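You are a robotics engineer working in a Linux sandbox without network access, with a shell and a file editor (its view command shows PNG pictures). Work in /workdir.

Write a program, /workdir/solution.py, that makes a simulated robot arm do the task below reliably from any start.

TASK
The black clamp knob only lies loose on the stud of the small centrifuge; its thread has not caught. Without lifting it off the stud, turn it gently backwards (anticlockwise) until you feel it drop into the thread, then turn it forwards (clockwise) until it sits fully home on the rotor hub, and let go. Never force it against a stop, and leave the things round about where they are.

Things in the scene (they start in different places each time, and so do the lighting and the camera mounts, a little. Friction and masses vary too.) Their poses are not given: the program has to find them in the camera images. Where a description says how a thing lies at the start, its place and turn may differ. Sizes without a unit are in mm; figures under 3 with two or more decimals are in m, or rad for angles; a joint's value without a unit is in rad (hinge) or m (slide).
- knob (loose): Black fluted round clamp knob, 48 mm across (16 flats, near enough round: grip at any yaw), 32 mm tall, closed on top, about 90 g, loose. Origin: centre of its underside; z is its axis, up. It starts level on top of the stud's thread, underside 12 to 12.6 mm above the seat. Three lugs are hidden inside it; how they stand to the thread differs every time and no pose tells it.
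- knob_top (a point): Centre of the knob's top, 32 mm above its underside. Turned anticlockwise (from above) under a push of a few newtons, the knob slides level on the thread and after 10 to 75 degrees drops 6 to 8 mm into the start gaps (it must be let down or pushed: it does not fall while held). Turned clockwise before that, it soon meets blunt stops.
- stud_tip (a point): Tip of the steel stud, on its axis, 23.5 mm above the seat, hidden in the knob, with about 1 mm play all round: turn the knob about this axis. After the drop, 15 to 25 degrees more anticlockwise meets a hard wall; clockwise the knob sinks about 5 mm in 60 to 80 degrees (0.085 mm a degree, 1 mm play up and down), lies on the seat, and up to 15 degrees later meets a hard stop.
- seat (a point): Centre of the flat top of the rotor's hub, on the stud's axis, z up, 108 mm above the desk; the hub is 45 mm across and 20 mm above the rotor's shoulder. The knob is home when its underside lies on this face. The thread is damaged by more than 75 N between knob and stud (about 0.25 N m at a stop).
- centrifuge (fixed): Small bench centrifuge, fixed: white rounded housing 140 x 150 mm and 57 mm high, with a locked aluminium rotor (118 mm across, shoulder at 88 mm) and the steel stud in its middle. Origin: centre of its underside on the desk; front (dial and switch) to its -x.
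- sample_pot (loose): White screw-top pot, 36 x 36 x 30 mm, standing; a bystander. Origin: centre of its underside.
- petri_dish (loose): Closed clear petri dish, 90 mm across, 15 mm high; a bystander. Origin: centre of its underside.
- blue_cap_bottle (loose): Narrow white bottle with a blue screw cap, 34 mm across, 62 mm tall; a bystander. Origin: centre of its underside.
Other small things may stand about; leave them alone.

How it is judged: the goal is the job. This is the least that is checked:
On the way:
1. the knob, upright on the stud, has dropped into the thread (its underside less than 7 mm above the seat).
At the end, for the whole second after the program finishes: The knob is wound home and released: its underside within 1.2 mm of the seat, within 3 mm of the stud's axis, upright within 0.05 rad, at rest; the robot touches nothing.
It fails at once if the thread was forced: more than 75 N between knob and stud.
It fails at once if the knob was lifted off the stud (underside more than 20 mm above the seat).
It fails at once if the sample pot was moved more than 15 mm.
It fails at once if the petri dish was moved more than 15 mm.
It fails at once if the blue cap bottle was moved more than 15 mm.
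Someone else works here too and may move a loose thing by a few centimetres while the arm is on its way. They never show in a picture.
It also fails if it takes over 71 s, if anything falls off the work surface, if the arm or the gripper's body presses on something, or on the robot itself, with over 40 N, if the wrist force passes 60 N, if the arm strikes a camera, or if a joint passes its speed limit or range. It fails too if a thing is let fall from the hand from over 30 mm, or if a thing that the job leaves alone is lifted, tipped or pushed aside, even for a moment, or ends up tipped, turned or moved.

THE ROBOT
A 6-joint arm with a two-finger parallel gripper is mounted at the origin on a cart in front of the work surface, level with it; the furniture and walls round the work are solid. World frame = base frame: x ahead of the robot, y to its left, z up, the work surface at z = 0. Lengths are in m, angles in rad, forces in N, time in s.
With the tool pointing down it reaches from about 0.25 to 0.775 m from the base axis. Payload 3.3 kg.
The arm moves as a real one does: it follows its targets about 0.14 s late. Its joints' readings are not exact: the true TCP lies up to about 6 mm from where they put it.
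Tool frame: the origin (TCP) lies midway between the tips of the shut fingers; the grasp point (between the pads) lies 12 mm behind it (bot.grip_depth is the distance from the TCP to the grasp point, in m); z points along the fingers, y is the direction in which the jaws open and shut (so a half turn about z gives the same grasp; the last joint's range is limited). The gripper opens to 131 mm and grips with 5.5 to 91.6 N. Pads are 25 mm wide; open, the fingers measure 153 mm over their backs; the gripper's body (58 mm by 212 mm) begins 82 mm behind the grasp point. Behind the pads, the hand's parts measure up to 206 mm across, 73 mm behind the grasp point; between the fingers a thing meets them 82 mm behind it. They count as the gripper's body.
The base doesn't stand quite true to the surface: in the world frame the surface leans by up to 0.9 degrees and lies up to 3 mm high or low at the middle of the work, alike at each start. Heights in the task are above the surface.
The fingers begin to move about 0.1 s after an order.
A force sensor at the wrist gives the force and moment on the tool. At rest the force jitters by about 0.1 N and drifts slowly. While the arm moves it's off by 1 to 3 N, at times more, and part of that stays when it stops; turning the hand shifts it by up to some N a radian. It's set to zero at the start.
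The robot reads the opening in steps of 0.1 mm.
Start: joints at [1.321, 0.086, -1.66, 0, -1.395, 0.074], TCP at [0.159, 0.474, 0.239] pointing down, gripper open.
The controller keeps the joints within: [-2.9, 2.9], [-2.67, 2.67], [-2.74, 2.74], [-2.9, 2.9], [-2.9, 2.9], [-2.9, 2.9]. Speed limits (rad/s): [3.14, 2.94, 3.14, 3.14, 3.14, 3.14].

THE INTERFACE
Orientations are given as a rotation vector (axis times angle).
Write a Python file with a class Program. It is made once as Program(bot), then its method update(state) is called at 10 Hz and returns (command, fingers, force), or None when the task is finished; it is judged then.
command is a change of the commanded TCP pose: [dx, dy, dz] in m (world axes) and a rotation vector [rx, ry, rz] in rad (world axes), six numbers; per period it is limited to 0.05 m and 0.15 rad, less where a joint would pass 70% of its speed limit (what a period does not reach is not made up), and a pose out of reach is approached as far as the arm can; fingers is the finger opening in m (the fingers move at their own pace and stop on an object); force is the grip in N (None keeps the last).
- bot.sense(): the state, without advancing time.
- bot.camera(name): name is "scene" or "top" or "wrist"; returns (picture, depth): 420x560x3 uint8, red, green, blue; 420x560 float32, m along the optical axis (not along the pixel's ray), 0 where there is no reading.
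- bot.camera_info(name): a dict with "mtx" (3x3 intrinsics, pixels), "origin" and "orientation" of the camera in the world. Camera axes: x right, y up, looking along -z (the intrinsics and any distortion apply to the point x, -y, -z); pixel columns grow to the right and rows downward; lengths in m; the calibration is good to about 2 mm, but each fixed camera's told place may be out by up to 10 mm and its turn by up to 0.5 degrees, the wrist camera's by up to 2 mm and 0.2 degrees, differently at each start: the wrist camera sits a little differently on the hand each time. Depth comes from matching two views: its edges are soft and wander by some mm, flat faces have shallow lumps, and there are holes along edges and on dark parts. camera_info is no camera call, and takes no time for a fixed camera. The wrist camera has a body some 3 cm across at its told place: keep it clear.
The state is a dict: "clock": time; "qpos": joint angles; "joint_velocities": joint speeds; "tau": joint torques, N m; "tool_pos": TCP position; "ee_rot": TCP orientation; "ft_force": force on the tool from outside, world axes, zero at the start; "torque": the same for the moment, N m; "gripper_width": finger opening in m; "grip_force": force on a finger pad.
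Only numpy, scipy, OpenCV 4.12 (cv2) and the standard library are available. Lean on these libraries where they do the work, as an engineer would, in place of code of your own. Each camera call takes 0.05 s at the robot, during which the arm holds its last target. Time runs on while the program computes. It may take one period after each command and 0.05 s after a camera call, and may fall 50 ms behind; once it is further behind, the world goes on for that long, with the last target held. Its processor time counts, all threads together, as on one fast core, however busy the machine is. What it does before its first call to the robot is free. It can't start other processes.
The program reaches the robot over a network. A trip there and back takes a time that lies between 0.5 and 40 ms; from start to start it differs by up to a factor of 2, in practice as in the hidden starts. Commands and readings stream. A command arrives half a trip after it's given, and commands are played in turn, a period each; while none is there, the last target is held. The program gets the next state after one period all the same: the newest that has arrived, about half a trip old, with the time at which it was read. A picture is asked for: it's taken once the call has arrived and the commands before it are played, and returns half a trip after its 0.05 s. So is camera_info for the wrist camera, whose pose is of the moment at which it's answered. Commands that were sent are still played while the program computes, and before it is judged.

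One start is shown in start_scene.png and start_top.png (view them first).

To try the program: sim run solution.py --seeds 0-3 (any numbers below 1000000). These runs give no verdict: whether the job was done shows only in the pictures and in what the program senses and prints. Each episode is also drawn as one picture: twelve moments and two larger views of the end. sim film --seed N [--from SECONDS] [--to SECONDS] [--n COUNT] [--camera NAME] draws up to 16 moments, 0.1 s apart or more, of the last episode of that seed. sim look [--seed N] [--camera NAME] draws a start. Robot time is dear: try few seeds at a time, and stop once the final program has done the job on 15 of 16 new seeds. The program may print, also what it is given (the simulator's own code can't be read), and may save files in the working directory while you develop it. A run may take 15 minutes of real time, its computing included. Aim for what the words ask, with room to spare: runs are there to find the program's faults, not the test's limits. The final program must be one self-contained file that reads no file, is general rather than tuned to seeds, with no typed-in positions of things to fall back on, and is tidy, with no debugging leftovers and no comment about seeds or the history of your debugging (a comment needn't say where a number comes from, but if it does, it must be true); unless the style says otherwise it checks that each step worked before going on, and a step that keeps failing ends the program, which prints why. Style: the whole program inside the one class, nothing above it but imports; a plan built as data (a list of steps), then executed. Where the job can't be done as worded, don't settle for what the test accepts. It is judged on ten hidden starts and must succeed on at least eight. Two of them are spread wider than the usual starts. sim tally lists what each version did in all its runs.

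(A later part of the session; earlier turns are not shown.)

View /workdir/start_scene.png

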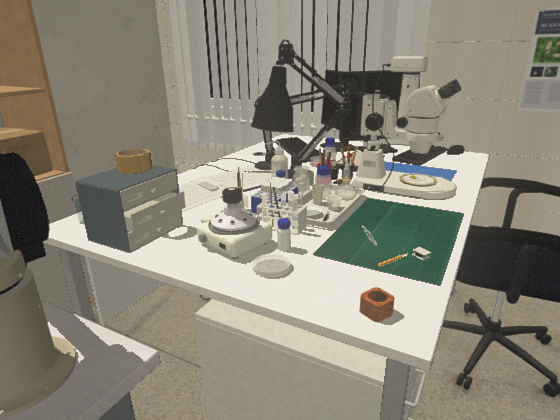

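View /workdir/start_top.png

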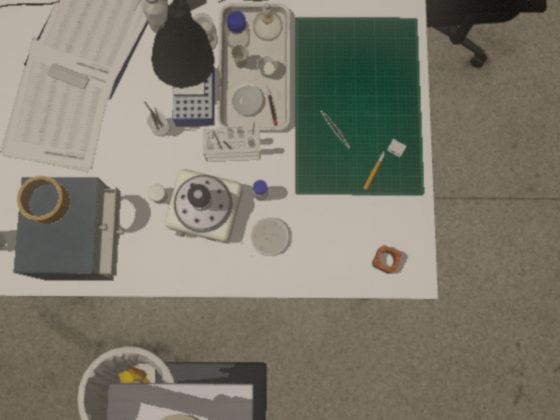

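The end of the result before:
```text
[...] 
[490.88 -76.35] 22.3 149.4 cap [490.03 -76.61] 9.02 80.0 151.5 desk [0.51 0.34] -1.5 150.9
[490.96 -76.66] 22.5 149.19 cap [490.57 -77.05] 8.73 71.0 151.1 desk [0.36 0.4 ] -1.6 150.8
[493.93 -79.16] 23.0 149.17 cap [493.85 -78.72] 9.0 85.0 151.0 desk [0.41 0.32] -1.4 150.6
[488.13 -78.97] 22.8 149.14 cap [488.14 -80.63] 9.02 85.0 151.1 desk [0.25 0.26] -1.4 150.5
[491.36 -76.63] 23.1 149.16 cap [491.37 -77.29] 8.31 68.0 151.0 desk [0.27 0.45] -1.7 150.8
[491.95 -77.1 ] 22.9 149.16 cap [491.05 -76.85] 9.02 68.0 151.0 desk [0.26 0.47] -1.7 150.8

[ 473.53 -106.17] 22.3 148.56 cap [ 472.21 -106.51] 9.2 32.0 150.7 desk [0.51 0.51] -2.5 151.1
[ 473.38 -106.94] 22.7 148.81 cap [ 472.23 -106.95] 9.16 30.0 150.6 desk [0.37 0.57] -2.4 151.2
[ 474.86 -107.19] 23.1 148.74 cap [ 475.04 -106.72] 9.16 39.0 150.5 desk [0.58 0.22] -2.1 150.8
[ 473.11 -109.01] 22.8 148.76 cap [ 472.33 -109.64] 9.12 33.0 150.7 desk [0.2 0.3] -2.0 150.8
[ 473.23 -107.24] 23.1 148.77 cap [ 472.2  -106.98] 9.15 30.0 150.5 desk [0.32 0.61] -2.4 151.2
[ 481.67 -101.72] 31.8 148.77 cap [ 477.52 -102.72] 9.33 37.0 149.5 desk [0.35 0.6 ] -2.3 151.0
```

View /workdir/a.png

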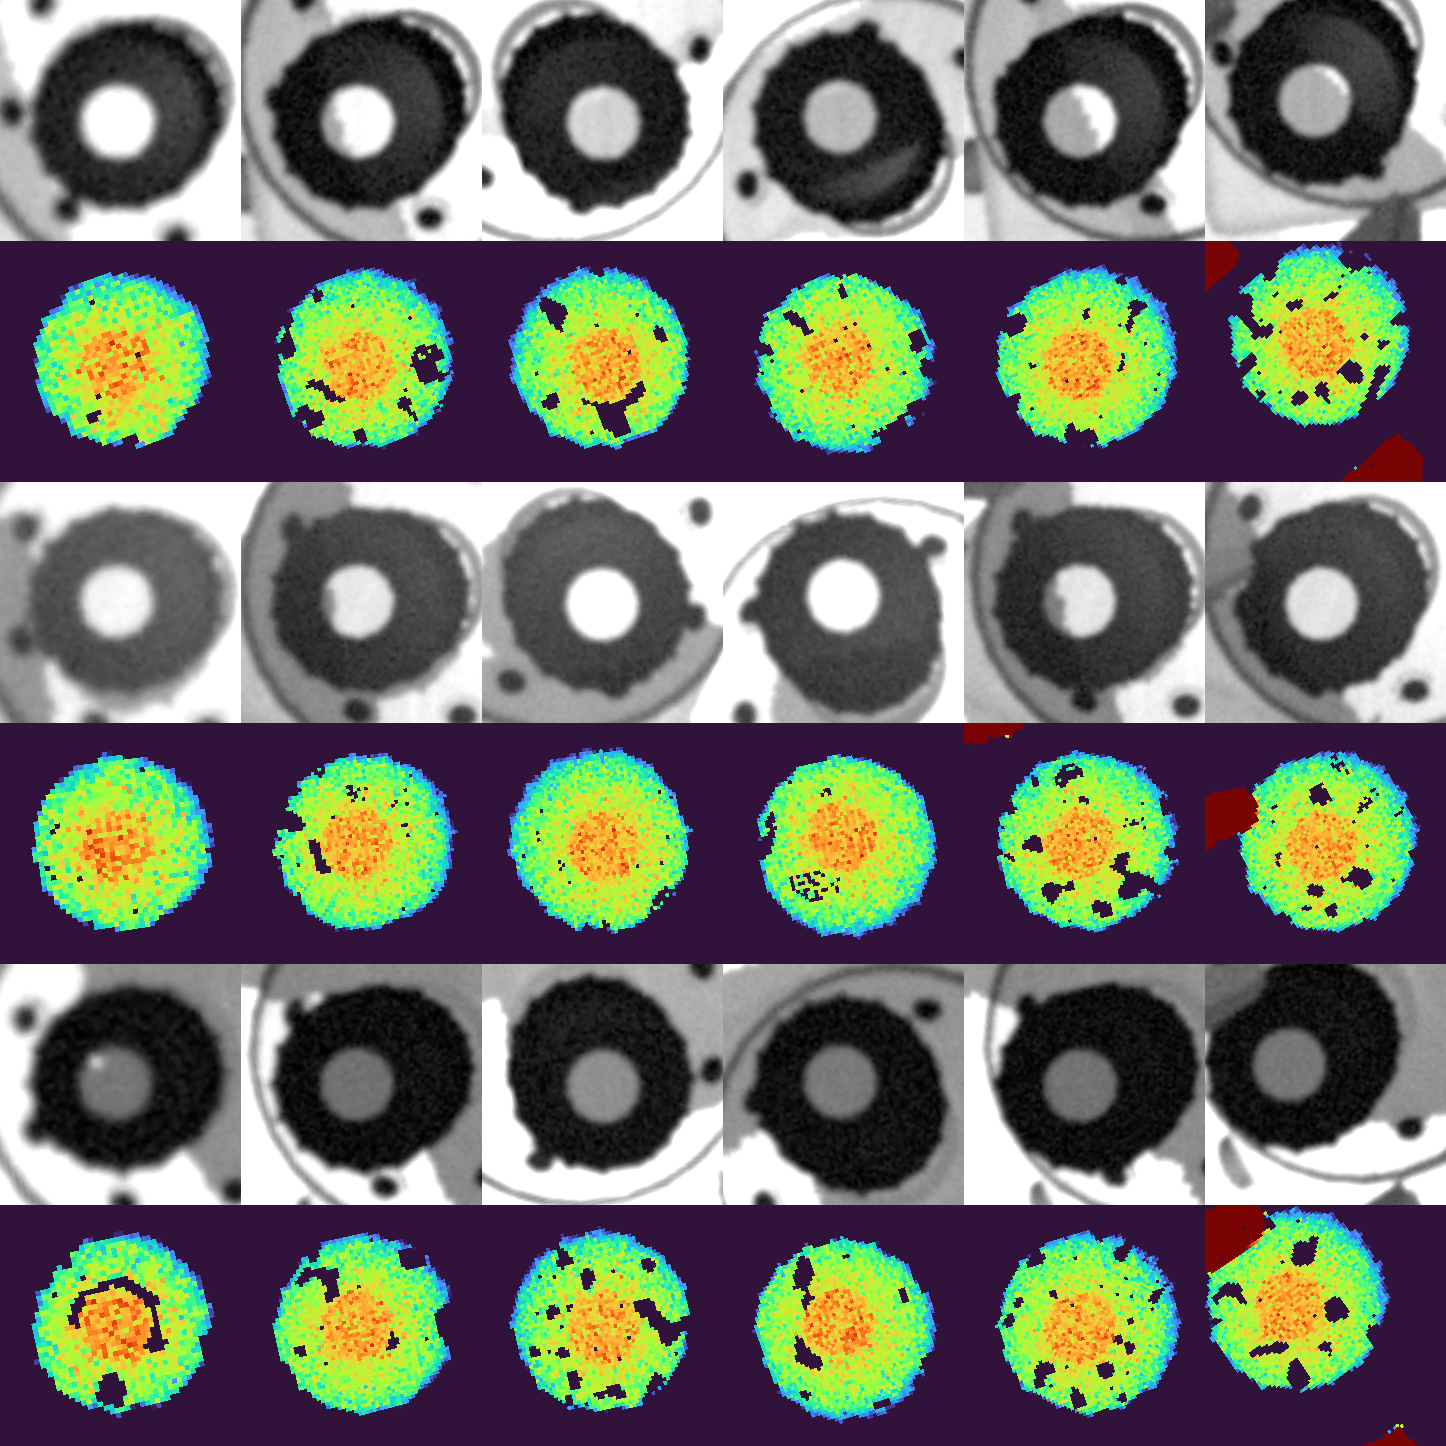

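```bash
cd /workdir; cat > solution.py <<'E'
import cv2
import numpy as np
from scipy.optimize import least_squares
from scipy.spatial.transform import Rotation


class Program:
    """Backs a loose clamp knob into its thread by feel, then winds it home.

    Each step of the plan is a generator that moves the target pose and yields
    once per control period. Lengths are in m, angles in rad, forces in N.
    """

    class StepFailed(Exception):
        """A step's check did not pass."""

    PERIOD = 0.1
    TIME_LIMIT = 66.0

    KNOB_RADIUS = 0.024
    LOOSE_TOP = 0.152
    SHOULDER = 0.088
    LEAD = 0.085e-3 * 180 / np.pi

    TRAVEL_HEIGHT = 0.33
    VIEW_GAP = 0.06
    GRASP_BELOW_TOP = 0.015
    OPENING = 0.085
    GRIP = 20.0
    PUSH = 5.0

    def __init__(self, bot):
        self.bot = bot
        self.plan = [
            ("find the knob", self.find_knob, 3),
            ("travel to the knob", self.travel, 1),
            ("measure the knob", self.measure_knob, 2),
            ("grip the knob", self.grip_knob, 2),
            ("probe", self.probe, 1),
        ]
        self.state = None
        self.runner = self.execute()

    def update(self, state):
        if self.state is None:
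            self.pos = np.array(state["tool_pos"])
            self.sent = (self.pos.copy(), Rotation.from_rotvec(state["ee_rot"]))
            self.axis = np.array([0.0, 0.0, 1.0])
            self.fingers = state["gripper_width"]
            self.state = state
            self.yaw = self.hand_yaw()
        self.state = state
        try:
            next(self.runner)
        except StopIteration:
            return None
        tilt = Rotation.from_rotvec(np.cross([0, 0, 1], self.axis))
        rot = tilt * Rotation.from_euler("ZX", [self.yaw, np.pi])
        command = np.r_[self.pos - self.sent[0], (rot * self.sent[1].inv()).as_rotvec()]
        self.sent = (self.pos.copy(), rot)
        return command, self.fingers, self.GRIP

    def execute(self):
        for name, step, tries in self.plan:
            self.name = name
            for attempt in range(1, tries + 1):
                try:
                    yield from step()
                    break
                except self.StepFailed as why:
                    print(f"'{name}', try {attempt} of {tries}: {why}")
            else:
                return

    def check(self, condition, why):
        if not condition:
            raise self.StepFailed(why)

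    def hand_yaw(self):
        x = Rotation.from_rotvec(self.state["ee_rot"]).apply([1, 0, 0])
        return np.arctan2(x[1], x[0])

    def wrench(self):
        return np.r_[self.state["ft_force"], self.state["torque"][2]]

    def wait(self, seconds):
        for _ in range(round(seconds / self.PERIOD)):
            yield

    def move(self, pos, yaw, speed=0.15):
        def polar(p, angle):
            return np.array([np.hypot(p[0], p[1]), np.arctan2(p[1], p[0]), p[2], angle])

        start, end = polar(self.pos, self.yaw), polar(pos, yaw)
        seconds = max(np.linalg.norm(pos - self.pos) / speed, abs(yaw - self.yaw) / 0.85, 0.4)
        for phase in np.linspace(0, np.pi, int(seconds / self.PERIOD) + 2)[1:]:
            radius, bearing, z, self.yaw = start + (end - start) * (1 - np.cos(phase)) / 2
            self.pos = np.array([radius * np.cos(bearing), radius * np.sin(bearing), z])
            yield

    def cloud(self, camera):
        _, depth = self.bot.camera(camera)
        info = self.bot.camera_info(camera)
        rows, cols = np.nonzero(depth)
        rays = np.c_[cols, rows, np.ones(len(rows))] @ np.linalg.inv(info["mtx"]).T
        points = rays * depth[rows, cols, None] * [1, -1, -1]
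        return Rotation.from_rotvec(info["orientation"]).apply(points) + info["origin"]

    def fit_desk(self, points):
        """Coefficients of the desk's plane z = a x + b y + c."""
        points = points[np.abs(points[:, 2]) < 0.025][::7]
        self.check(len(points) > 300, "the desk is not in view")
        design = np.c_[points[:, :2], np.ones(len(points))]
        keep = np.ones(len(points), bool)
        for _ in range(6):
            plane = np.linalg.lstsq(design[keep], points[keep, 2], rcond=None)[0]
            error = points[:, 2] - design @ plane
            keep = np.abs(error) < 2 * error[keep].std()
        return plane

    def find_knob(self):
        yield
        points = self.cloud("top")
        points = points[(np.hypot(*points[:, :2].T) < 0.8) & (points[:, 0] > 0.2)]
        plane = self.fit_desk(points)
        height = points[:, 2] - points[:, :2] @ plane[:2] - plane[2]
        cell = 0.003
        corner = points[:, :2].min(0)
        index = ((points[:, :2] - corner) / cell).astype(int)
        grid = np.full(index.max(0) + 1, -1.0)
        np.maximum.at(grid, tuple(index.T), height)
        radius = np.hypot(*np.mgrid[-20:21, -20:21]) * cell

        def share(low, high, region):
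            mask = ((grid > low) & (grid < high)).astype(np.float32)
            return cv2.filter2D(mask, -1, region / region.sum(), borderType=cv2.BORDER_CONSTANT)

        score = (share(self.LOOSE_TOP - 0.02, self.LOOSE_TOP + 0.015, radius < self.KNOB_RADIUS)
                 * share(self.SHOULDER - 0.03, self.SHOULDER + 0.015, (radius > 0.032) & (radius < 0.055)))
        self.check(score.max() > 0.25, "no knob on a rotor is in view")
        xy = corner + (np.array(np.unravel_index(score.argmax(), score.shape)) + 0.5) * cell
        self.knob = np.r_[xy, self.LOOSE_TOP]
        self.bearing = np.arctan2(xy[1], xy[0])

    def travel(self):
        yield from self.move(np.r_[self.pos[:2], self.TRAVEL_HEIGHT], self.yaw)
        yield from self.move(np.r_[self.knob[:2], self.TRAVEL_HEIGHT], self.bearing + np.pi / 2, 0.25)

    def look_at_knob(self):
        points = self.cloud("wrist")
        offset = np.linalg.norm(points[:, :2] - self.knob[:2], axis=1)
        plane = self.fit_desk(points[offset < 0.3])
        top = points[(offset < 0.05) & (np.abs(points[:, 2] - self.knob[2]) < 0.02)]
        self.check(len(top) > 500, "the wrist camera does not see the knob")
        top = top[np.abs(top[:, 2] - np.median(top[:, 2])) < 0.004]
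        top = top[np.linalg.norm(top[:, :2] - np.median(top[:, :2], axis=0), axis=1) < 0.03]
        rim = top[cv2.convexHull(top[:, :2].astype(np.float32), returnPoints=False).ravel(), :2]
        fit = least_squares(lambda c: np.linalg.norm(rim - c[:2], axis=1) - c[2],
                            np.r_[rim.mean(0), self.KNOB_RADIUS], loss="soft_l1", f_scale=0.0005)
        self.check(abs(fit.x[2] - self.KNOB_RADIUS) < 0.004, "what is seen is not the knob's size")
        return np.r_[fit.x[:2], np.percentile(top[:, 2], 90)], plane

    def measure_knob(self):
        views, samples = [], []
        for side in (1, -1):
            for _ in self.move(self.knob + [0, 0, self.VIEW_GAP], self.bearing + side * np.pi / 2):
                samples.append((self.hand_yaw(), *self.wrench()))
                yield
            for _ in self.wait(0.6):
                samples.append((self.hand_yaw(), *self.wrench()))
                yield
            views.append(self.look_at_knob())
        centres, planes = np.array(views).transpose(1, 0, 2)
        self.check(np.linalg.norm(centres[0] - centres[1]) < 0.012, "the two views disagree")
        self.knob = centres.mean(0)
        normal = np.r_[-planes.mean(0)[:2], 1]
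        self.axis = normal / np.linalg.norm(normal)
        samples = np.array(samples)
        self.drift = np.linalg.lstsq(self.harmonics(samples[:, 0]).T, samples[:, 1:], rcond=None)[0]
        self.zero = np.zeros(4)
        print(centres, self.axis, self.drift)

    @staticmethod
    def harmonics(yaw):
        return np.array([np.ones_like(yaw), np.cos(yaw), np.sin(yaw)])

    def load(self):
        return self.wrench() - self.harmonics(self.hand_yaw()) @ self.drift - self.zero

    def mean_load(self, seconds):
        loads = []
        for _ in self.wait(seconds):
            loads.append(self.load())
            yield
        return np.mean(loads, axis=0)

    def grip_knob(self):
        self.fingers = self.OPENING
        yield from self.move(self.knob + 0.02 * self.axis, self.bearing)
        yield from self.move(self.knob - (self.GRASP_BELOW_TOP + self.bot.grip_depth) * self.axis, self.bearing, 0.04)
        yield from self.wait(0.5)
        self.zero += yield from self.mean_load(0.5)
        for self.fingers in np.r_[np.linspace(self.OPENING, 0.056, 3), np.linspace(0.054, 0.04, 8)]:
            yield
        yield from self.wait(0.6)

    def comply(self, push):
        f = self.load()
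        self.pos = self.pos + 1.5e-5 * np.clip(f[:3] - push * self.axis, -10, 10)

    def probe(self):
        self.name = "press"
        for _ in range(30):
            self.comply(self.PUSH)
            yield
        self.name = "back"
        z = self.pos[2]
        for _ in range(120):
            self.comply(self.PUSH)
            self.yaw += np.radians(0.8)
            yield
            if self.load()[2] < 1.5 or self.load()[3] < -0.1:
                break
        self.name = "sink"
        for _ in range(70):
            self.comply(self.PUSH)
            if self.load()[2] < 1.5:
                self.pos[2] -= 0.00015
            yield
        self.name = "wind"
        for _ in range(220):
            self.comply(self.PUSH)
            self.yaw -= np.radians(0.5)
            self.pos[2] -= np.radians(0.5) * self.LEAD * (self.load()[2] < 7)
            yield
            if self.load()[3] > 0.08:
                break
        self.name = "hold"
        yield from self.wait(1)
        self.fingers = self.OPENING
        yield from self.wait(1)
        yield from self.move(self.pos + [0, 0, 0.08], self.yaw)
        yield from self.wait(0.6)
        print(self.look_at_knob())
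E
cat > wrap.txt <<'E'

import pickle
Base=Program
class Program(Base):
    log=None
    def update(s,st):
        if s.log is None:
            s.log=[];s.id=round(s.bot.camera_info('top')['origin'][0]*1e5)
        r=Base.update(s,st)
        try: f=s.load()
        except Exception: f=np.zeros(4)
        s.log.append((getattr(s,'name',''),st,s.pos.copy(),s.yaw,s.hand_yaw(),f))
        if r is None:
            pickle.dump(s.log,open(f'data/log{s.id}.pkl','wb'));print('log',s.id)
        return r
E
cat > show.py <<'E'
import pickle,sys,numpy as np
np.set_printoptions(precision=2,suppress=True,linewidth=170,floatmode='fixed')
L=pickle.load(open(f'data/log{sys.argv[1]}.pkl','rb'));t0,t1,k=map(float,sys.argv[2:5])
for n,st,p,y,hy,f in L[::int(k)]:
    if t0<=st['clock']<=t1: print(f"{n[:6]:6} {st['clock']:.1f}",p*1e3,(st['tool_pos']-p)*1e3,f"{np.degrees(y):.1f} {np.degrees(hy):.2f}",f[:3],f"{f[3]:.3f} {st['gripper_width']*1e3:.1f} {st['grip_force']:.1f}")
E
cat > plot.py <<'E'
import pickle,sys,numpy as np,cv2
out=[]
for a in sys.argv[1:]:
    L=pickle.load(open(f'data/log{a}.pkl','rb'));L=[l for l in L if l[1]['clock']>15]
    t=np.array([l[1]['clock'] for l in L]);F=np.array([l[5] for l in L]);P=np.array([l[1]['tool_pos'] for l in L])*1e3;Y=np.degrees([l[4] for l in L])
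    i0=np.argmax([l[1]['gripper_width']<.05 for l in L])
    W=760;h=100;im=np.full((4*h+14,W,3),255,'u1');X=((t-15)/50*W).astype(int)
    for k,(ys,lo,hi,g) in enumerate([(F[:,:3].T,-10,20,5),([F[:,3]],-.15,.2,.05),((P-P[i0]).T,-15,3,3),([Y-Y[i0]],-100,100,50)]):
        m=lambda v:(14+k*h+np.clip((hi-np.array(v))/(hi-lo),0,1)*(h-6)).astype(int)
        for v in np.arange(lo,hi+1e-6,g): im[m(v),::1 if abs(v)<1e-6 else 4]=170;cv2.putText(im,f'{round(v,2):g}',(W-35,int(m(v))+3),0,.3,(0,0,0))
        for y,c in zip(ys,[(0,0,255),(0,160,0),(255,0,0)]): cv2.polylines(im,[np.c_[X,m(y)]],False,c)
    for i in range(1,len(L)):
        if L[i][0]!=L[i-1][0]: im[::3,min(X[i],W-1)]=0;cv2.putText(im,L[i][0][:5],(X[i],10),0,.35,(0,0,0))
    cv2.putText(im,a,(0,10),0,.35,(0,0,255));out.append(im)
if len(out)%2: out.append(out[0]*0)
cv2.imwrite('a.png',np.vstack([np.hstack(out[i:i+2]) for i in range(0,len(out),2)]))
E
cat solution.py wrap.txt > dev.py; sim run dev.py --seeds 0-1
```

```text
seed 0: ran (37.83 s, 0.22 s of it while the program computed)
  peaks (forces smoothed over 0.04 s; joint_speed as a share of its limit): {'wrist_N': 8.49, 'joint_speed': 0.42}
  printed:
    [[ 0.47275211 -0.1084448   0.15055079]
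     [ 0.47479159 -0.10756633  0.15046795]] [-0.00636641 -0.00618224  0.99996062] [[-0.64168321 -2.93544166  0.11661261 -0.02954425]
     [ 2.84884778  0.51552764  0.41531033  0.00743075]
     [-0.37964064  2.81185044 -0.14506901  0.0288308 ]]
    (array([ 0.47270355, -0.10809945,  0.1385624 ]), array([ 0.00287963,  0.00873591, -0.00258092]))
    log 24509
seed 1: ran (34.8 s, 0.32 s of it while the program computed)
  peaks (forces smoothed over 0.04 s; joint_speed as a share of its limit): {'wrist_N': 8.1, 'joint_speed': 0.42}
  printed:
    [[ 0.48852056 -0.07960836  0.15090631]
     [ 0.49350462 -0.07942221  0.15094409]] [-0.00496724 -0.00644776  0.99996688] [[-1.19374715  1.74362733  0.05279338 -0.03304513]
     [-1.52677972 -2.00183628  0.07727951  0.02763737]
     [ 1.71384109 -1.08988548 -0.11014094  0.0281506 ]]
    (array([ 0.48937076, -0.07725594,  0.13908802]), array([ 0.00429851,  0.00719672, -0.00295103]))
    log 24001
seed 0 drawn, picture: /workdir/pics/film_13_0.png
seed 1 drawn, picture: /workdir/pics/film_13_1.png
2 run
```

```bash
cd /workdir; python3 plot.py 24509 24001; python3 show.py 24509 15 37 1
```

View /workdir/a.png

```text
grip t 15.0 [ 473.94 -107.84  124.01] [-0.10  0.11  0.33] -12.9 -12.91 [ 0.02 -0.09  0.00] -0.006 47.9 20.0
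grip t 15.1 [ 473.94 -107.84  124.01] [-0.10  0.11  0.33] -12.9 -12.91 [ 0.01 -0.04  0.01] -0.000 47.9 20.0
grip t 15.2 [ 473.94 -107.84  124.01] [-0.10  0.11  0.34] -12.9 -12.91 [ 0.02 -0.02  0.10] 0.009 47.9 20.0
press  15.3 [ 473.94 -107.84  123.93] [-0.10  0.11  0.41] -12.9 -12.91 [ 0.06 -0.04 -0.04] -0.006 47.9 20.0
press  15.4 [ 473.94 -107.84  123.86] [-0.10  0.11  0.48] -12.9 -12.91 [ 0.11 -0.08  0.04] 0.010 47.9 20.0
press  15.5 [ 473.94 -107.84  123.78] [-0.11  0.11  0.56] -12.9 -12.91 [-0.01 -0.07 -0.07] 0.006 47.9 20.0
press  15.6 [ 473.95 -107.84  123.73] [-0.12  0.11  0.53] -12.9 -12.91 [0.35 0.08 1.60] -0.011 47.9 20.0
press  15.7 [ 473.94 -107.84  123.70] [-0.07  0.10  0.49] -12.9 -12.91 [-0.45  0.08  2.91] 0.006 47.9 20.0
press  15.8 [ 473.93 -107.84  123.67] [-0.03  0.09  0.52] -12.9 -12.91 [-0.63  0.05  2.82] -0.010 47.9 20.0
press  15.9 [ 473.92 -107.84  123.64] [0.02 0.08 0.55] -12.9 -12.91 [-0.69  0.02  2.73] -0.001 47.9 20.0
press  16.0 [ 473.91 -107.84  123.60] [0.07 0.08 0.58] -12.9 -12.91 [-0.71 -0.12  2.89] -0.004 47.9 20.0
press  16.1 [ 473.90 -107.84  123.57] [0.12 0.07 0.62] -12.9 -12.91 [-0.72  0.01  2.76] 0.011 47.9 20.0
press  16.2 [ 473.89 -107.84  123.54] [0.16 0.06 0.65] -12.9 -12.91 [-0.83  0.02  2.80] 0.001 47.9 20.0
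press  16.3 [ 473.88 -107.84  123.51] [0.20 0.06 0.68] -12.9 -12.91 [-0.95  0.00  2.92] 0.001 47.9 20.0
press  16.4 [ 473.86 -107.84  123.47] [0.25 0.05 0.71] -12.9 -12.91 [-1.06  0.03  2.92] 0.007 47.9 20.0
press  16.5 [ 473.85 -107.83  123.47] [0.26 0.05 0.68] -12.9 -12.91 [-0.86  0.21  4.39] -0.003 47.9 20.0
press  16.6 [ 473.84 -107.83  123.46] [0.27 0.05 0.65] -12.9 -12.91 [-0.83  0.09  4.94] -0.006 47.9 20.0
press  16.7 [ 473.83 -107.83  123.47] [0.28 0.04 0.63] -12.9 -12.91 [-0.81  0.15  5.18] -0.005 47.9 20.0
press  16.8 [ 473.82 -107.83  123.47] [0.29 0.04 0.62] -12.9 -12.91 [-0.81  0.06  5.40] 0.001 47.9 20.0
press  16.9 [ 473.80 -107.83  123.48] [0.31 0.04 0.62] -12.9 -12.91 [-0.77  0.08  5.45] 0.013 47.9 20.0
press  17.0 [ 473.79 -107.82  123.49] [0.31 0.04 0.60] -12.9 -12.91 [-0.83  0.03  5.51] -0.002 47.9 20.0
press  17.1 [ 473.78 -107.82  123.50] [0.32 0.04 0.59] -12.9 -12.91 [-0.75  0.03  5.60] -0.002 47.9 20.0
press  17.2 [ 473.77 -107.82  123.51] [0.33 0.04 0.58] -12.9 -12.91 [-0.74  0.00  5.64] 0.002 47.9 20.0
press  17.3 [ 473.76 -107.82  123.51] [0.34 0.04 0.57] -12.9 -12.91 [-0.75  0.07  5.55] 0.016 47.9 20.0
press  17.4 [ 473.75 -107.82  123.53] [0.35 0.04 0.56] -12.9 -12.91 [-0.72  0.05  5.69] 0.014 47.9 20.0
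press  17.5 [ 473.74 -107.82  123.54] [0.36 0.03 0.54] -12.9 -12.91 [-0.73  0.12  5.76] 0.019 47.9 20.0
press  17.6 [ 473.73 -107.82  123.55] [0.37 0.03 0.53] -12.9 -12.91 [-0.65  0.03  5.73] 0.003 47.9 20.0
press  17.7 [ 473.72 -107.82  123.56] [0.38 0.03 0.52] -12.9 -12.91 [-0.73  0.11  5.75] 0.004 47.9 20.0
press  17.8 [ 473.71 -107.81  123.57] [0.39 0.03 0.51] -12.9 -12.91 [-0.54  0.00  5.80] 0.002 47.9 20.0
press  17.9 [ 473.70 -107.81  123.58] [0.39 0.03 0.50] -12.9 -12.91 [-0.62  0.10  5.84] -0.005 47.9 20.0
press  18.0 [ 473.70 -107.81  123.60] [0.40 0.03 0.48] -12.9 -12.91 [-0.51  0.09  5.96] 0.004 47.9 20.0
press  18.1 [ 473.69 -107.81  123.61] [0.41 0.02 0.47] -12.9 -12.91 [-0.58  0.11  5.91] 0.000 47.9 20.0
press  18.2 [ 473.68 -107.81  123.63] [0.41 0.02 0.45] -12.9 -12.91 [-0.57 -0.03  5.94] 0.007 47.9 20.0
back   18.3 [ 473.67 -107.81  123.64] [0.42 0.02 0.44] -12.1 -12.91 [-0.53  0.02  5.93] 0.004 47.9 20.0
back   18.4 [ 473.66 -107.81  123.66] [0.43 0.02 0.42] -11.3 -12.84 [-0.69  0.14  6.09] -0.017 47.9 20.0
back   18.5 [ 473.66 -107.81  123.67] [0.44 0.02 0.41] -10.5 -12.36 [-0.37 -0.28  5.92] -0.016 47.9 20.0
back   18.6 [ 473.65 -107.81  123.68] [0.45 0.02 0.40] -9.7 -11.64 [-0.50  0.12  5.42] -0.020 47.9 20.0
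back   18.7 [ 473.64 -107.80  123.69] [0.45 0.02 0.39] -8.9 -10.86 [-0.41  0.26  5.87] -0.012 47.9 20.0
back   18.8 [ 473.64 -107.79  123.70] [0.46 0.01 0.38] -8.1 -10.07 [-0.57  0.89  5.84] -0.015 47.9 20.0
back   18.9 [ 473.64 -107.79  123.71] [0.46 0.01 0.36] -7.3 -9.27 [ 0.16 -0.04  5.87] -0.012 47.9 20.0
back   19.0 [ 473.64 -107.79  123.73] [0.47 0.01 0.36] -6.5 -8.47 [-0.17 -0.18  5.74] -0.007 47.9 20.0
back   19.1 [ 473.64 -107.79  123.74] [0.47 0.01 0.34] -5.7 -7.67 [-0.12 -0.20  6.10] -0.016 47.9 20.0
back   19.2 [ 473.63 -107.79  123.76] [0.48 0.01 0.32] -4.9 -6.87 [-0.10  0.46  6.18] -0.014 47.9 20.0
back   19.3 [ 473.64 -107.78  123.77] [0.47 0.00 0.31] -4.1 -6.07 [0.36 0.27 5.48] -0.023 47.9 20.0
back   19.4 [ 473.64 -107.78  123.78] [ 0.47 -0.01  0.30] -3.3 -5.26 [-0.10  0.18  5.54] -0.015 47.9 20.0
back   19.5 [ 473.64 -107.78  123.79] [ 0.47 -0.00  0.29] -2.5 -4.46 [-0.12 -0.12  5.80] -0.007 47.9 20.0
back   19.6 [ 473.64 -107.77  123.80] [ 0.46 -0.01  0.28] -1.7 -3.66 [-0.01  0.50  5.74] -0.006 47.9 20.0
back   19.7 [ 473.63 -107.77  123.81] [ 0.47 -0.01  0.27] -0.9 -2.86 [-0.42  0.19  5.88] -0.018 47.9 20.0
back   19.8 [ 473.63 -107.77  123.82] [ 0.48 -0.02  0.26] -0.1 -2.06 [-0.37 -0.04  5.60] -0.012 47.9 20.0
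back   19.9 [ 473.62 -107.77  123.83] [ 0.48 -0.01  0.24] 0.7 -1.26 [-0.25 -0.06  5.95] -0.017 47.9 20.0
back   20.0 [ 473.62 -107.77  123.85] [ 0.48 -0.01  0.23] 1.5 -0.46 [-0.36  0.04  5.75] -0.009 47.9 20.0
back   20.1 [ 473.62 -107.77  123.86] [ 0.48 -0.02  0.22] 2.3 0.34 [-0.12 -0.07  5.78] -0.005 47.9 20.0
back   20.2 [ 473.61 -107.77  123.87] [ 0.49 -0.02  0.21] 3.1 1.14 [-0.51  0.16  5.61] -0.016 47.9 20.0
back   20.3 [ 473.61 -107.76  123.87] [ 0.49 -0.02  0.21] 3.9 1.94 [0.01 0.13 5.45] -0.025 47.9 20.0
back   20.4 [ 473.61 -107.76  123.88] [ 0.49 -0.02  0.19] 4.7 2.74 [-0.10  0.11  5.62] -0.020 47.9 20.0
back   20.5 [ 473.61 -107.77  123.89] [ 0.49 -0.02  0.18] 5.5 3.54 [-0.19 -0.30  5.66] -0.017 47.9 20.0
back   20.6 [ 473.61 -107.77  123.90] [ 0.49 -0.02  0.18] 6.3 4.34 [ 0.11 -0.07  5.29] -0.014 47.9 20.0
back   20.7 [ 473.61 -107.76  123.90] [ 0.49 -0.02  0.18] 7.1 5.15 [-0.27  0.12  5.05] -0.017 47.9 20.0
back   20.8 [ 473.60 -107.76  123.91] [ 0.50 -0.02  0.17] 7.9 5.95 [-0.45 -0.04  5.66] -0.009 47.9 20.0
back   20.9 [ 473.59 -107.77  123.91] [ 0.51 -0.02  0.17] 8.7 6.75 [-0.49 -0.13  5.20] -0.005 47.9 20.0
back   21.0 [ 473.59 -107.76  123.92] [ 0.51 -0.02  0.16] 9.5 7.55 [-0.40  0.24  5.65] -0.005 47.9 20.0
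back   21.1 [ 473.59 -107.76  123.93] [ 0.51 -0.03  0.14] 10.3 8.35 [0.02 0.31 5.91] -0.009 47.9 20.0
back   21.2 [ 473.59 -107.76  123.95] [ 0.51 -0.03  0.13] 11.1 9.15 [ 0.34 -0.09  5.89] -0.017 47.9 20.0
back   21.3 [ 473.59 -107.76  123.96] [ 0.51 -0.03  0.12] 11.9 9.95 [-0.19  0.10  5.74] -0.013 47.9 20.0
back   21.4 [ 473.59 -107.75  123.97] [ 0.51 -0.03  0.11] 12.7 10.75 [-0.01  0.41  5.84] -0.015 47.9 20.0
back   21.5 [ 473.59 -107.74  123.98] [ 0.52 -0.04  0.10] 13.5 11.55 [-0.52  0.41  5.67] -0.016 47.9 20.0
back   21.6 [ 473.59 -107.74  123.99] [ 0.52 -0.05  0.08] 14.3 12.35 [0.01 0.07 5.68] -0.011 47.9 20.0
back   21.7 [ 473.58 -107.74  124.01] [ 0.52 -0.05  0.07] 15.1 13.15 [-0.20 -0.08  5.94] -0.020 47.9 20.0
back   21.8 [ 473.59 -107.74  124.02] [ 0.51 -0.05  0.06] 15.9 13.95 [0.40 0.24 5.72] -0.019 47.9 20.0
back   21.9 [ 473.59 -107.73  124.04] [ 0.51 -0.05  0.04] 16.7 14.75 [0.01 0.47 6.52] -0.014 47.9 20.0
back   22.0 [ 473.59 -107.72  124.05] [ 0.52 -0.06  0.03] 17.5 15.55 [-0.30  0.37  6.05] -0.004 47.9 20.0
back   22.1 [ 473.58 -107.72  124.07] [ 0.52 -0.06  0.01] 18.3 16.35 [-0.14 -0.02  6.05] -0.005 47.9 20.0
back   22.2 [ 473.59 -107.72  124.08] [ 0.52 -0.06 -0.01] 19.1 17.15 [-0.00  0.31  5.93] -0.018 47.9 20.0
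back   22.3 [ 473.59 -107.71  124.10] [ 0.53 -0.01 -0.03] 19.9 17.95 [0.21 0.50 6.07] -0.012 47.9 20.0
back   22.4 [ 473.59 -107.70  124.12] [ 0.53  0.03 -0.05] 20.7 18.74 [0.21 0.66 6.28] -0.015 47.9 20.0
back   22.5 [ 473.60 -107.69  124.14] [ 0.53  0.05 -0.07] 21.5 19.54 [0.19 0.79 6.25] -0.020 47.9 20.0
back   22.6 [ 473.59 -107.68  124.16] [ 0.54  0.08 -0.10] 22.3 20.34 [-0.14  0.37  6.32] -0.020 47.9 20.0
back   22.7 [ 473.59 -107.68  124.18] [ 0.54  0.09 -0.13] 23.1 21.14 [-0.23  0.19  6.64] -0.013 47.9 20.0
back   22.8 [ 473.59 -107.67  124.20] [ 0.53  0.07 -0.14] 23.9 21.94 [0.06 0.69 6.25] -0.018 47.9 20.0
back   22.9 [ 473.59 -107.66  124.23] [ 0.54  0.06 -0.17] 24.7 22.74 [-0.33  0.58  6.85] -0.013 47.9 20.0
back   23.0 [ 473.58 -107.65  124.25] [ 0.55  0.06 -0.19] 25.5 23.54 [-0.59  0.30  6.37] -0.015 47.9 20.0
back   23.1 [ 473.57 -107.65  124.28] [ 0.55  0.06 -0.22] 26.3 24.34 [-0.38  0.21  6.75] -0.018 47.9 20.0
back   23.2 [ 473.56 -107.64  124.30] [ 0.56  0.05 -0.24] 27.1 25.14 [-0.66  0.45  6.43] -0.004 47.9 20.0
back   23.3 [ 473.56 -107.64  124.32] [ 0.56  0.04 -0.27] 27.9 25.94 [-0.39  0.36  6.42] -0.016 47.9 20.0
back   23.4 [ 473.56 -107.63  124.34] [ 0.57  0.04 -0.29] 28.7 26.74 [-0.21  0.37  6.54] -0.005 47.9 20.0
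back   23.5 [ 473.56 -107.62  124.36] [ 0.57  0.03 -0.30] 29.5 27.54 [-0.12  0.64  6.07] -0.006 47.9 20.0
back   23.6 [ 473.56 -107.62  124.38] [ 0.57  0.02 -0.32] 30.3 28.34 [0.16 0.19 6.36] -0.013 47.9 20.0
back   23.7 [ 473.55 -107.62  124.40] [ 0.57  0.02 -0.35] 31.1 29.14 [-0.40  0.12  6.62] -0.007 47.9 20.0
back   23.8 [ 473.56 -107.61  124.43] [ 0.56  0.02 -0.37] 31.9 29.94 [0.35 0.19 6.52] -0.024 47.9 20.0
back   23.9 [ 473.56 -107.61  124.44] [ 0.56  0.02 -0.39] 32.7 30.74 [ 0.01 -0.08  6.14] -0.003 47.9 20.0
back   24.0 [ 473.55 -107.60  124.46] [ 0.57  0.01 -0.40] 33.5 31.54 [-0.45  0.58  6.03] -0.018 47.9 20.0
back   24.1 [ 473.55 -107.60  124.48] [ 0.57  0.00 -0.42] 34.3 32.34 [0.06 0.36 6.16] -0.015 47.9 20.0
back   24.2 [ 473.56 -107.60  124.50] [ 0.57  0.00 -0.44] 35.1 33.14 [0.21 0.07 6.65] -0.026 47.9 20.0
back   24.3 [ 473.56 -107.59  124.53] [ 0.57  0.00 -0.48] 35.9 33.94 [-0.18  0.08  7.05] -0.011 47.9 20.0
back   24.4 [ 473.55 -107.59  124.56] [ 0.57  0.00 -0.50] 36.7 34.74 [-0.17 -0.06  6.89] -0.003 47.9 20.0
back   24.5 [ 473.55 -107.60  124.59] [ 0.58  0.01 -0.53] 37.5 35.54 [-0.45 -0.19  6.94] -0.014 47.9 20.0
back   24.6 [ 473.55 -107.59  124.62] [ 0.58 -0.00 -0.56] 38.3 36.34 [-0.07  0.41  6.85] -0.006 47.9 20.0
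back   24.7 [ 473.53 -107.58  124.64] [ 0.59 -0.01 -0.58] 39.1 37.14 [-0.99  0.44  6.67] -0.001 47.9 20.0
back   24.8 [ 473.53 -107.58  124.66] [ 0.60 -0.02 -0.60] 39.9 37.94 [-0.43  0.47  6.06] -0.021 47.9 20.0
back   24.9 [ 473.52 -107.57  124.68] [ 0.60 -0.02 -0.62] 40.7 38.74 [-0.44  0.44  6.16] -0.008 47.9 20.0
back   25.0 [ 473.52 -107.57  124.68] [ 0.60 -0.03 -0.64] 41.5 39.54 [-0.07  0.21  5.58] -0.015 47.9 20.0
back   25.1 [ 473.51 -107.56  124.69] [ 0.60 -0.03 -0.64] 42.3 40.34 [-0.38  0.33  5.19] -0.008 47.9 20.0
back   25.2 [ 473.52 -107.56  124.68] [ 0.60 -0.03 -0.64] 43.1 41.14 [0.15 0.16 4.73] 0.002 47.9 20.0
back   25.3 [ 473.51 -107.55  124.67] [ 0.60  0.03 -0.64] 43.9 41.95 [-0.27  0.49  4.21] 0.008 47.9 20.0
back   25.4 [ 473.51 -107.54  124.65] [ 0.60  0.09 -0.64] 44.7 42.74 [-0.21  0.56  3.46] -0.009 47.9 20.0
back   25.5 [ 473.51 -107.54  124.62] [ 0.60  0.08 -0.61] 45.5 43.55 [-0.02  0.15  3.31] -0.002 47.9 20.0
back   25.6 [ 473.52 -107.54  124.60] [ 0.47  0.10 -0.58] 46.3 44.35 [ 0.35 -0.42  3.24] 0.003 47.9 20.0
back   25.7 [ 473.52 -107.55  124.57] [ 0.23  0.14 -0.56] 47.1 45.15 [ 0.29 -0.69  3.05] -0.009 47.9 20.0
back   25.8 [ 473.53 -107.58  124.53] [ 0.04  0.18 -0.52] 47.9 45.95 [ 0.68 -1.62  2.34] 0.006 47.9 20.0
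back   25.9 [ 473.54 -107.61  124.48] [-0.11  0.22 -0.47] 48.7 46.75 [ 0.78 -2.32  1.70] 0.000 47.9 20.0
sink   26.0 [ 473.55 -107.66  124.27] [-0.24  0.28 -0.27] 48.7 47.55 [ 0.36 -3.36  1.24] -0.009 47.9 20.0
sink   26.1 [ 473.56 -107.71  124.04] [-0.25  0.33  0.14] 48.7 48.30 [ 0.84 -3.47 -0.43] -0.017 47.9 20.0
sink   26.2 [ 473.57 -107.76  123.80] [-0.21  0.38  0.52] 48.7 48.61 [ 0.30 -3.04 -0.98] -0.012 47.9 20.0
sink   26.3 [ 473.57 -107.80  123.56] [-0.21  0.42  0.78] 48.7 48.70 [ 0.22 -3.03 -1.07] -0.005 47.9 20.0
sink   26.4 [ 473.58 -107.85  123.32] [-0.22  0.47  1.02] 48.7 48.72 [ 0.25 -3.09 -1.16] -0.006 47.9 20.0
sink   26.5 [ 473.58 -107.89  123.08] [-0.22  0.51  1.26] 48.7 48.73 [ 0.23 -2.93 -0.98] -0.001 47.9 20.0
sink   26.6 [ 473.59 -107.94  122.84] [-0.23  0.56  1.50] 48.7 48.74 [ 0.31 -3.14 -0.96] -0.018 47.9 20.0
sink   26.7 [ 473.59 -107.98  122.60] [-0.23  0.60  1.74] 48.7 48.74 [ 0.25 -3.02 -0.99] -0.010 47.9 20.0
sink   26.8 [ 473.59 -108.03  122.36] [-0.24  0.64  1.98] 48.7 48.75 [ 0.16 -3.09 -1.02] 0.002 47.9 20.0
sink   26.9 [ 473.59 -108.06  122.13] [-0.10  0.67  2.02] 48.7 48.75 [-0.08 -1.99  0.08] -0.002 47.9 20.0
sink   27.0 [ 473.59 -108.08  121.92] [0.05 0.68 2.00] 48.7 48.76 [-0.20 -1.69  0.71] -0.006 47.9 20.0
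sink   27.1 [ 473.58 -108.10  121.71] [0.16 0.68 2.05] 48.7 48.76 [-0.49 -1.13  1.23] 0.000 47.9 20.0
sink   27.2 [ 473.57 -108.11  121.67] [0.27 0.68 1.98] 48.7 48.76 [-0.95 -0.80  1.92] 0.004 47.9 20.0
sink   27.3 [ 473.55 -108.12  121.64] [0.36 0.67 1.88] 48.7 48.77 [-0.97 -0.48  3.11] -0.007 47.9 20.0
sink   27.4 [ 473.53 -108.17  121.60] [0.15 0.69 1.30] 48.7 48.77 [-1.88 -3.52  2.15] 0.048 47.9 20.0
sink   27.5 [ 473.51 -108.22  121.56] [0.14 0.53 0.90] 48.7 48.75 [-1.41 -3.11  2.61] 0.058 47.9 20.0
sink   27.6 [ 473.49 -108.26  121.52] [0.20 0.42 0.74] 48.7 48.73 [-1.35 -2.95  2.65] 0.058 47.9 20.0
sink   27.7 [ 473.47 -108.30  121.48] [0.24 0.36 0.67] 48.7 48.72 [-1.25 -2.66  2.23] 0.054 47.9 20.0
sink   27.8 [ 473.45 -108.34  121.44] [0.27 0.33 0.64] 48.7 48.72 [-1.11 -2.54  2.32] 0.064 47.9 20.0
sink   27.9 [ 473.44 -108.38  121.40] [0.29 0.31 0.65] 48.7 48.72 [-0.99 -2.48  2.16] 0.058 47.9 20.0
sink   28.0 [ 473.43 -108.41  121.36] [0.31 0.30 0.66] 48.7 48.72 [-0.85 -2.15  2.04] 0.063 47.9 20.0
sink   28.1 [ 473.42 -108.44  121.32] [0.32 0.29 0.62] 48.7 48.72 [-0.35 -2.12  2.37] 0.061 47.9 20.0
sink   28.2 [ 473.42 -108.47  121.28] [0.30 0.28 0.58] 48.7 48.72 [-0.13 -2.04  2.45] 0.069 47.9 20.0
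sink   28.3 [ 473.42 -108.50  121.24] [0.29 0.29 0.62] 48.7 48.72 [ 0.14 -1.90  2.33] 0.056 47.9 20.0
sink   28.4 [ 473.43 -108.52  121.20] [0.27 0.29 0.65] 48.7 48.72 [ 0.33 -1.67  2.33] 0.059 47.9 20.0
sink   28.5 [ 473.44 -108.54  121.16] [0.25 0.29 0.68] 48.7 48.72 [ 0.62 -1.48  2.20] 0.059 47.9 20.0
sink   28.6 [ 473.45 -108.56  121.11] [0.23 0.30 0.72] 48.7 48.72 [ 0.88 -1.21  2.04] 0.061 47.9 20.0
sink   28.7 [ 473.46 -108.58  121.08] [0.24 0.26 0.58] 48.7 48.72 [ 0.71 -1.46  3.10] 0.074 47.9 20.0
sink   28.8 [ 473.47 -108.60  121.06] [0.23 0.25 0.50] 48.7 48.72 [ 0.81 -1.37  3.26] 0.068 47.9 20.0
sink   28.9 [ 473.49 -108.62  121.03] [0.21 0.25 0.51] 48.7 48.72 [ 1.07 -1.22  3.36] 0.072 47.9 20.0
sink   29.0 [ 473.51 -108.63  121.01] [0.19 0.26 0.52] 48.7 48.72 [ 1.12 -0.89  3.43] 0.076 47.9 20.0
sink   29.1 [ 473.53 -108.65  120.99] [0.16 0.26 0.53] 48.7 48.72 [ 1.38 -0.90  3.50] 0.075 47.9 20.0
sink   29.2 [ 473.55 -108.66  120.96] [0.14 0.26 0.53] 48.7 48.72 [ 1.36 -1.05  3.47] 0.091 47.9 20.0
sink   29.3 [ 473.58 -108.67  120.95] [0.10 0.27 0.52] 48.7 48.72 [ 1.71 -0.89  3.91] 0.093 47.9 20.0
sink   29.4 [ 473.60 -108.68  120.93] [0.07 0.26 0.51] 48.7 48.72 [ 1.81 -0.69  3.94] 0.097 47.9 20.0
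sink   29.5 [ 473.63 -108.69  120.92] [0.03 0.27 0.49] 48.7 48.72 [ 2.00 -0.57  4.00] 0.095 47.9 20.0
sink   29.6 [ 473.65 -108.70  120.90] [0.02 0.26 0.46] 48.7 48.71 [ 1.33 -0.44  4.02] 0.103 47.9 20.0
sink   29.7 [ 473.68 -108.71  120.90] [-0.01  0.25  0.42] 48.7 48.71 [ 1.84 -0.50  4.62] 0.113 47.9 20.0
sink   29.8 [ 473.71 -108.71  120.89] [-0.05  0.25  0.39] 48.7 48.71 [ 2.06 -0.44  4.90] 0.110 47.9 20.0
sink   29.9 [ 473.75 -108.72  120.89] [-0.09  0.26  0.36] 48.7 48.71 [ 2.30 -0.48  4.96] 0.095 47.9 20.0
sink   30.0 [ 473.78 -108.72  120.90] [-0.13  0.26  0.32] 48.7 48.71 [ 2.36 -0.44  5.37] 0.126 47.9 20.0
sink   30.1 [ 473.82 -108.73  120.91] [-0.17  0.27  0.28] 48.7 48.71 [ 2.53 -0.53  5.60] 0.128 47.9 20.0
sink   30.2 [ 473.85 -108.74  120.92] [-0.19  0.27  0.24] 48.7 48.71 [ 2.03 -0.51  5.58] 0.130 47.9 20.0
sink   30.3 [ 473.89 -108.75  120.93] [-0.22  0.28  0.20] 48.7 48.71 [ 2.16 -0.55  5.98] 0.140 47.9 20.0
sink   30.4 [ 473.92 -108.75  120.95] [-0.26  0.28  0.16] 48.7 48.71 [ 2.36 -0.52  6.09] 0.137 47.9 20.0
sink   30.5 [ 473.96 -108.76  120.97] [-0.30  0.29  0.12] 48.7 48.71 [ 2.47 -0.65  6.26] 0.141 47.9 20.0
sink   30.6 [ 474.00 -108.77  120.99] [-0.34  0.30  0.08] 48.7 48.71 [ 2.53 -0.73  6.37] 0.141 47.9 20.0
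sink   30.7 [ 474.04 -108.78  121.01] [-0.38  0.31  0.04] 48.7 48.71 [ 2.69 -0.68  6.69] 0.143 47.9 20.0
sink   30.8 [ 474.08 -108.79  121.04] [-0.43  0.32 -0.01] 48.7 48.71 [ 2.89 -0.75  6.68] 0.141 47.9 20.0
sink   30.9 [ 474.13 -108.80  121.07] [-0.48  0.33 -0.06] 48.7 48.71 [ 2.95 -0.74  7.02] 0.163 47.9 20.0
sink   31.0 [ 474.18 -108.82  121.10] [-0.53  0.34 -0.11] 48.7 48.72 [ 3.15 -0.76  6.99] 0.155 47.9 20.0
sink   31.1 [ 474.23 -108.83  121.13] [-0.58  0.36 -0.17] 48.7 48.72 [ 3.25 -0.82  7.29] 0.151 47.9 20.0
sink   31.2 [ 474.28 -108.84  121.17] [-0.64  0.37 -0.23] 48.7 48.72 [ 3.48 -0.76  7.55] 0.166 47.9 20.0
sink   31.3 [ 474.33 -108.85  121.21] [-0.70  0.38 -0.30] 48.7 48.72 [ 3.57 -0.82  7.58] 0.152 47.9 20.0
sink   31.4 [ 474.39 -108.86  121.25] [-0.76  0.39 -0.37] 48.7 48.72 [ 3.73 -0.94  7.80] 0.167 47.9 20.0
sink   31.5 [ 474.45 -108.88  121.27] [-0.82  0.41 -0.50] 48.7 48.72 [ 3.82 -0.85  6.53] 0.183 47.9 20.0
sink   31.6 [ 474.51 -108.89  121.28] [-0.88  0.42 -0.66] 48.7 48.73 [ 4.36 -1.04  5.18] 0.203 47.9 20.0
sink   31.7 [ 474.58 -108.91  121.28] [-0.97  0.44 -0.72] 48.7 48.73 [ 4.65 -1.12  5.46] 0.194 47.9 20.0
sink   31.8 [ 474.63 -108.92  121.28] [-0.99  0.45 -0.74] 48.7 48.73 [ 3.22 -0.71  4.86] 0.197 47.9 20.0
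sink   31.9 [ 474.63 -108.92  121.27] [-0.91  0.44 -0.74] 48.7 48.73 [ 0.02 -0.26  4.28] 0.198 47.9 20.0
sink   32.0 [ 474.60 -108.92  121.25] [-0.79  0.43 -0.73] 48.7 48.73 [-2.26  0.08  3.79] 0.207 47.9 20.0
sink   32.1 [ 474.56 -108.92  121.21] [-0.71  0.42 -0.66] 48.7 48.73 [-2.65  0.25  1.85] 0.215 47.9 20.0
sink   32.2 [ 474.52 -108.90  120.98] [-0.66  0.38 -0.36] 48.7 48.71 [-2.54  0.79 -0.32] 0.210 47.9 20.0
sink   32.3 [ 474.48 -108.89  120.73] [-0.59  0.35 -0.02] 48.7 48.70 [-2.74  0.84 -1.32] 0.206 47.9 20.0
sink   32.4 [ 474.43 -108.88  120.49] [-0.52  0.34  0.27] 48.7 48.70 [-3.25  0.95 -1.20] 0.222 47.9 20.0
sink   32.5 [ 474.38 -108.86  120.25] [-0.47  0.32  0.51] 48.7 48.70 [-3.24  1.01 -1.19] 0.207 47.9 20.0
sink   32.6 [ 474.33 -108.84  120.00] [-0.42  0.30  0.75] 48.7 48.70 [-3.37  1.00 -1.30] 0.207 47.9 20.0
sink   32.7 [ 474.29 -108.83  119.76] [-0.37  0.29  1.00] 48.7 48.70 [-3.31  0.97 -1.11] 0.199 47.9 20.0
sink   32.8 [ 474.24 -108.82  119.52] [-0.31  0.27  1.24] 48.7 48.70 [-3.31  0.93 -1.16] 0.207 47.9 20.0
sink   32.9 [ 474.19 -108.80  119.27] [-0.27  0.26  1.49] 48.7 48.70 [-3.34  0.92 -1.16] 0.202 47.9 20.0
wind   33.0 [ 474.14 -108.78  119.17] [-0.22  0.24  1.56] 48.2 48.70 [-3.35  1.11  0.76] 0.213 47.9 20.0
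hold   33.1 [ 474.14 -108.78  119.17] [-0.16  0.23  1.47] 48.2 48.69 [-6.11  1.76  3.69] 0.237 47.9 20.0
hold   33.2 [ 474.14 -108.78  119.17] [-0.15  0.23  1.46] 48.2 48.43 [-6.10  1.68  3.87] 0.263 47.9 20.0
hold   33.3 [ 474.14 -108.78  119.17] [-0.15  0.23  1.45] 48.2 48.29 [-6.41  1.61  4.04] 0.265 47.9 20.0
hold   33.4 [ 474.14 -108.78  119.17] [-0.15  0.23  1.46] 48.2 48.25 [-6.53  1.65  4.13] 0.282 47.9 20.0
hold   33.5 [ 474.14 -108.78  119.17] [-0.15  0.23  1.46] 48.2 48.24 [-6.55  1.69  4.04] 0.279 47.9 20.0
hold   33.6 [ 474.14 -108.78  119.17] [-0.15  0.23  1.46] 48.2 48.24 [-6.64  1.79  3.99] 0.279 47.9 20.0
hold   33.7 [ 474.14 -108.78  119.17] [-0.15  0.23  1.46] 48.2 48.23 [-6.60  1.69  4.14] 0.279 47.9 20.0
hold   33.8 [ 474.14 -108.78  119.17] [-0.15  0.23  1.46] 48.2 48.23 [-6.50  1.64  4.07] 0.274 47.9 20.0
hold   33.9 [ 474.14 -108.78  119.17] [-0.15  0.23  1.46] 48.2 48.23 [-6.57  1.73  4.10] 0.275 47.9 20.0
hold   34.0 [ 474.14 -108.78  119.17] [-0.15  0.23  1.46] 48.2 48.23 [-6.65  1.60  3.98] 0.272 47.9 20.0
hold   34.1 [ 474.14 -108.78  119.17] [-0.15  0.23  1.45] 48.2 48.23 [-6.55  1.60  4.04] 0.272 47.9 20.0
hold   34.2 [ 474.14 -108.78  119.17] [-0.15  0.23  1.46] 48.2 48.23 [-6.52  1.58  4.04] 0.272 47.9 20.0
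hold   34.3 [ 474.14 -108.78  119.17] [ 1.54 -0.04  1.45] 48.2 48.19 [ 0.52  0.17 -0.08] 0.006 58.9 0.0
hold   34.4 [ 474.14 -108.78  119.17] [ 1.59 -0.05  1.37] 48.2 48.19 [-0.07  0.15  0.14] -0.003 79.2 0.0
hold   34.5 [ 474.14 -108.78  119.17] [ 1.59 -0.05  1.35] 48.2 48.19 [-0.05  0.23  0.34] -0.005 84.3 0.0
hold   34.6 [ 474.14 -108.78  119.17] [ 1.58 -0.05  1.34] 48.2 48.19 [-0.09  0.19  0.20] 0.001 84.9 0.0
hold   34.7 [ 474.14 -108.78  119.17] [ 1.59 -0.05  1.34] 48.2 48.19 [-0.02  0.24  0.19] 0.003 85.0 0.0
hold   34.8 [ 474.14 -108.78  119.17] [ 1.45 -0.03  1.23] 48.2 48.19 [-0.03  0.43  0.40] 0.001 85.0 0.0
hold   34.9 [ 474.14 -108.78  119.17] [0.96 0.05 0.85] 48.2 48.19 [-0.02  0.34  0.15] 0.010 85.0 0.0
hold   35.0 [ 474.14 -108.78  119.17] [0.68 0.09 0.62] 48.2 48.19 [ 0.07  0.26 -0.03] 0.008 85.0 0.0
hold   35.1 [ 474.14 -108.78  124.53] [ 0.58  0.11 -4.82] 48.2 48.19 [0.09 0.10 0.11] 0.013 85.0 0.0
hold   35.2 [ 474.14 -108.78  139.17] [  0.55   0.11 -19.49] 48.2 48.19 [0.05 0.20 0.15] 0.005 85.0 0.0
hold   35.3 [ 474.14 -108.78  159.17] [ -0.47   0.28 -39.31] 48.2 48.19 [ 0.43 -0.09 -0.88] -0.002 85.0 0.0
hold   35.4 [ 474.14 -108.78  179.17] [ -3.52   0.79 -51.26] 48.2 48.18 [-0.78 -0.48 -2.10] 0.006 85.0 0.0
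hold   35.5 [ 474.14 -108.78  193.81] [ -1.88   0.57 -47.23] 48.2 48.18 [ 0.30 -0.51  0.93] -0.002 85.0 0.0
hold   35.6 [ 474.14 -108.78  199.17] [ -0.65   0.43 -31.96] 48.2 48.18 [0.25 0.16 1.40] 0.006 85.0 0.0
hold   35.7 [ 474.14 -108.78  199.17] [  0.09   0.35 -14.66] 48.2 48.18 [-0.31  0.86  1.02] -0.005 85.0 0.0
hold   35.8 [ 474.14 -108.78  199.17] [ 0.46  0.31 -4.36] 48.2 48.18 [0.17 0.66 0.87] 0.007 85.0 0.0
hold   35.9 [ 474.14 -108.78  199.17] [ 0.19  0.36 -1.29] 48.2 48.18 [-0.30  0.17  0.75] 0.004 85.0 0.0
hold   36.0 [ 474.14 -108.78  199.17] [-0.44  0.46 -1.20] 48.2 48.18 [-0.22 -0.04  0.49] -0.001 85.0 0.0
hold   36.1 [ 474.14 -108.78  199.17] [-0.58  0.48 -1.10] 48.2 48.18 [-0.18  0.10  0.28] 0.001 85.0 0.0
hold   36.2 [ 474.14 -108.78  199.17] [-0.28  0.27 -0.52] 48.2 48.19 [-0.15  0.05  0.06] 0.002 85.0 0.0
hold   36.3 [ 474.14 -108.78  199.17] [-0.07  0.16  0.02] 48.2 48.19 [-0.01  0.08  0.10] 0.002 85.0 0.0
```

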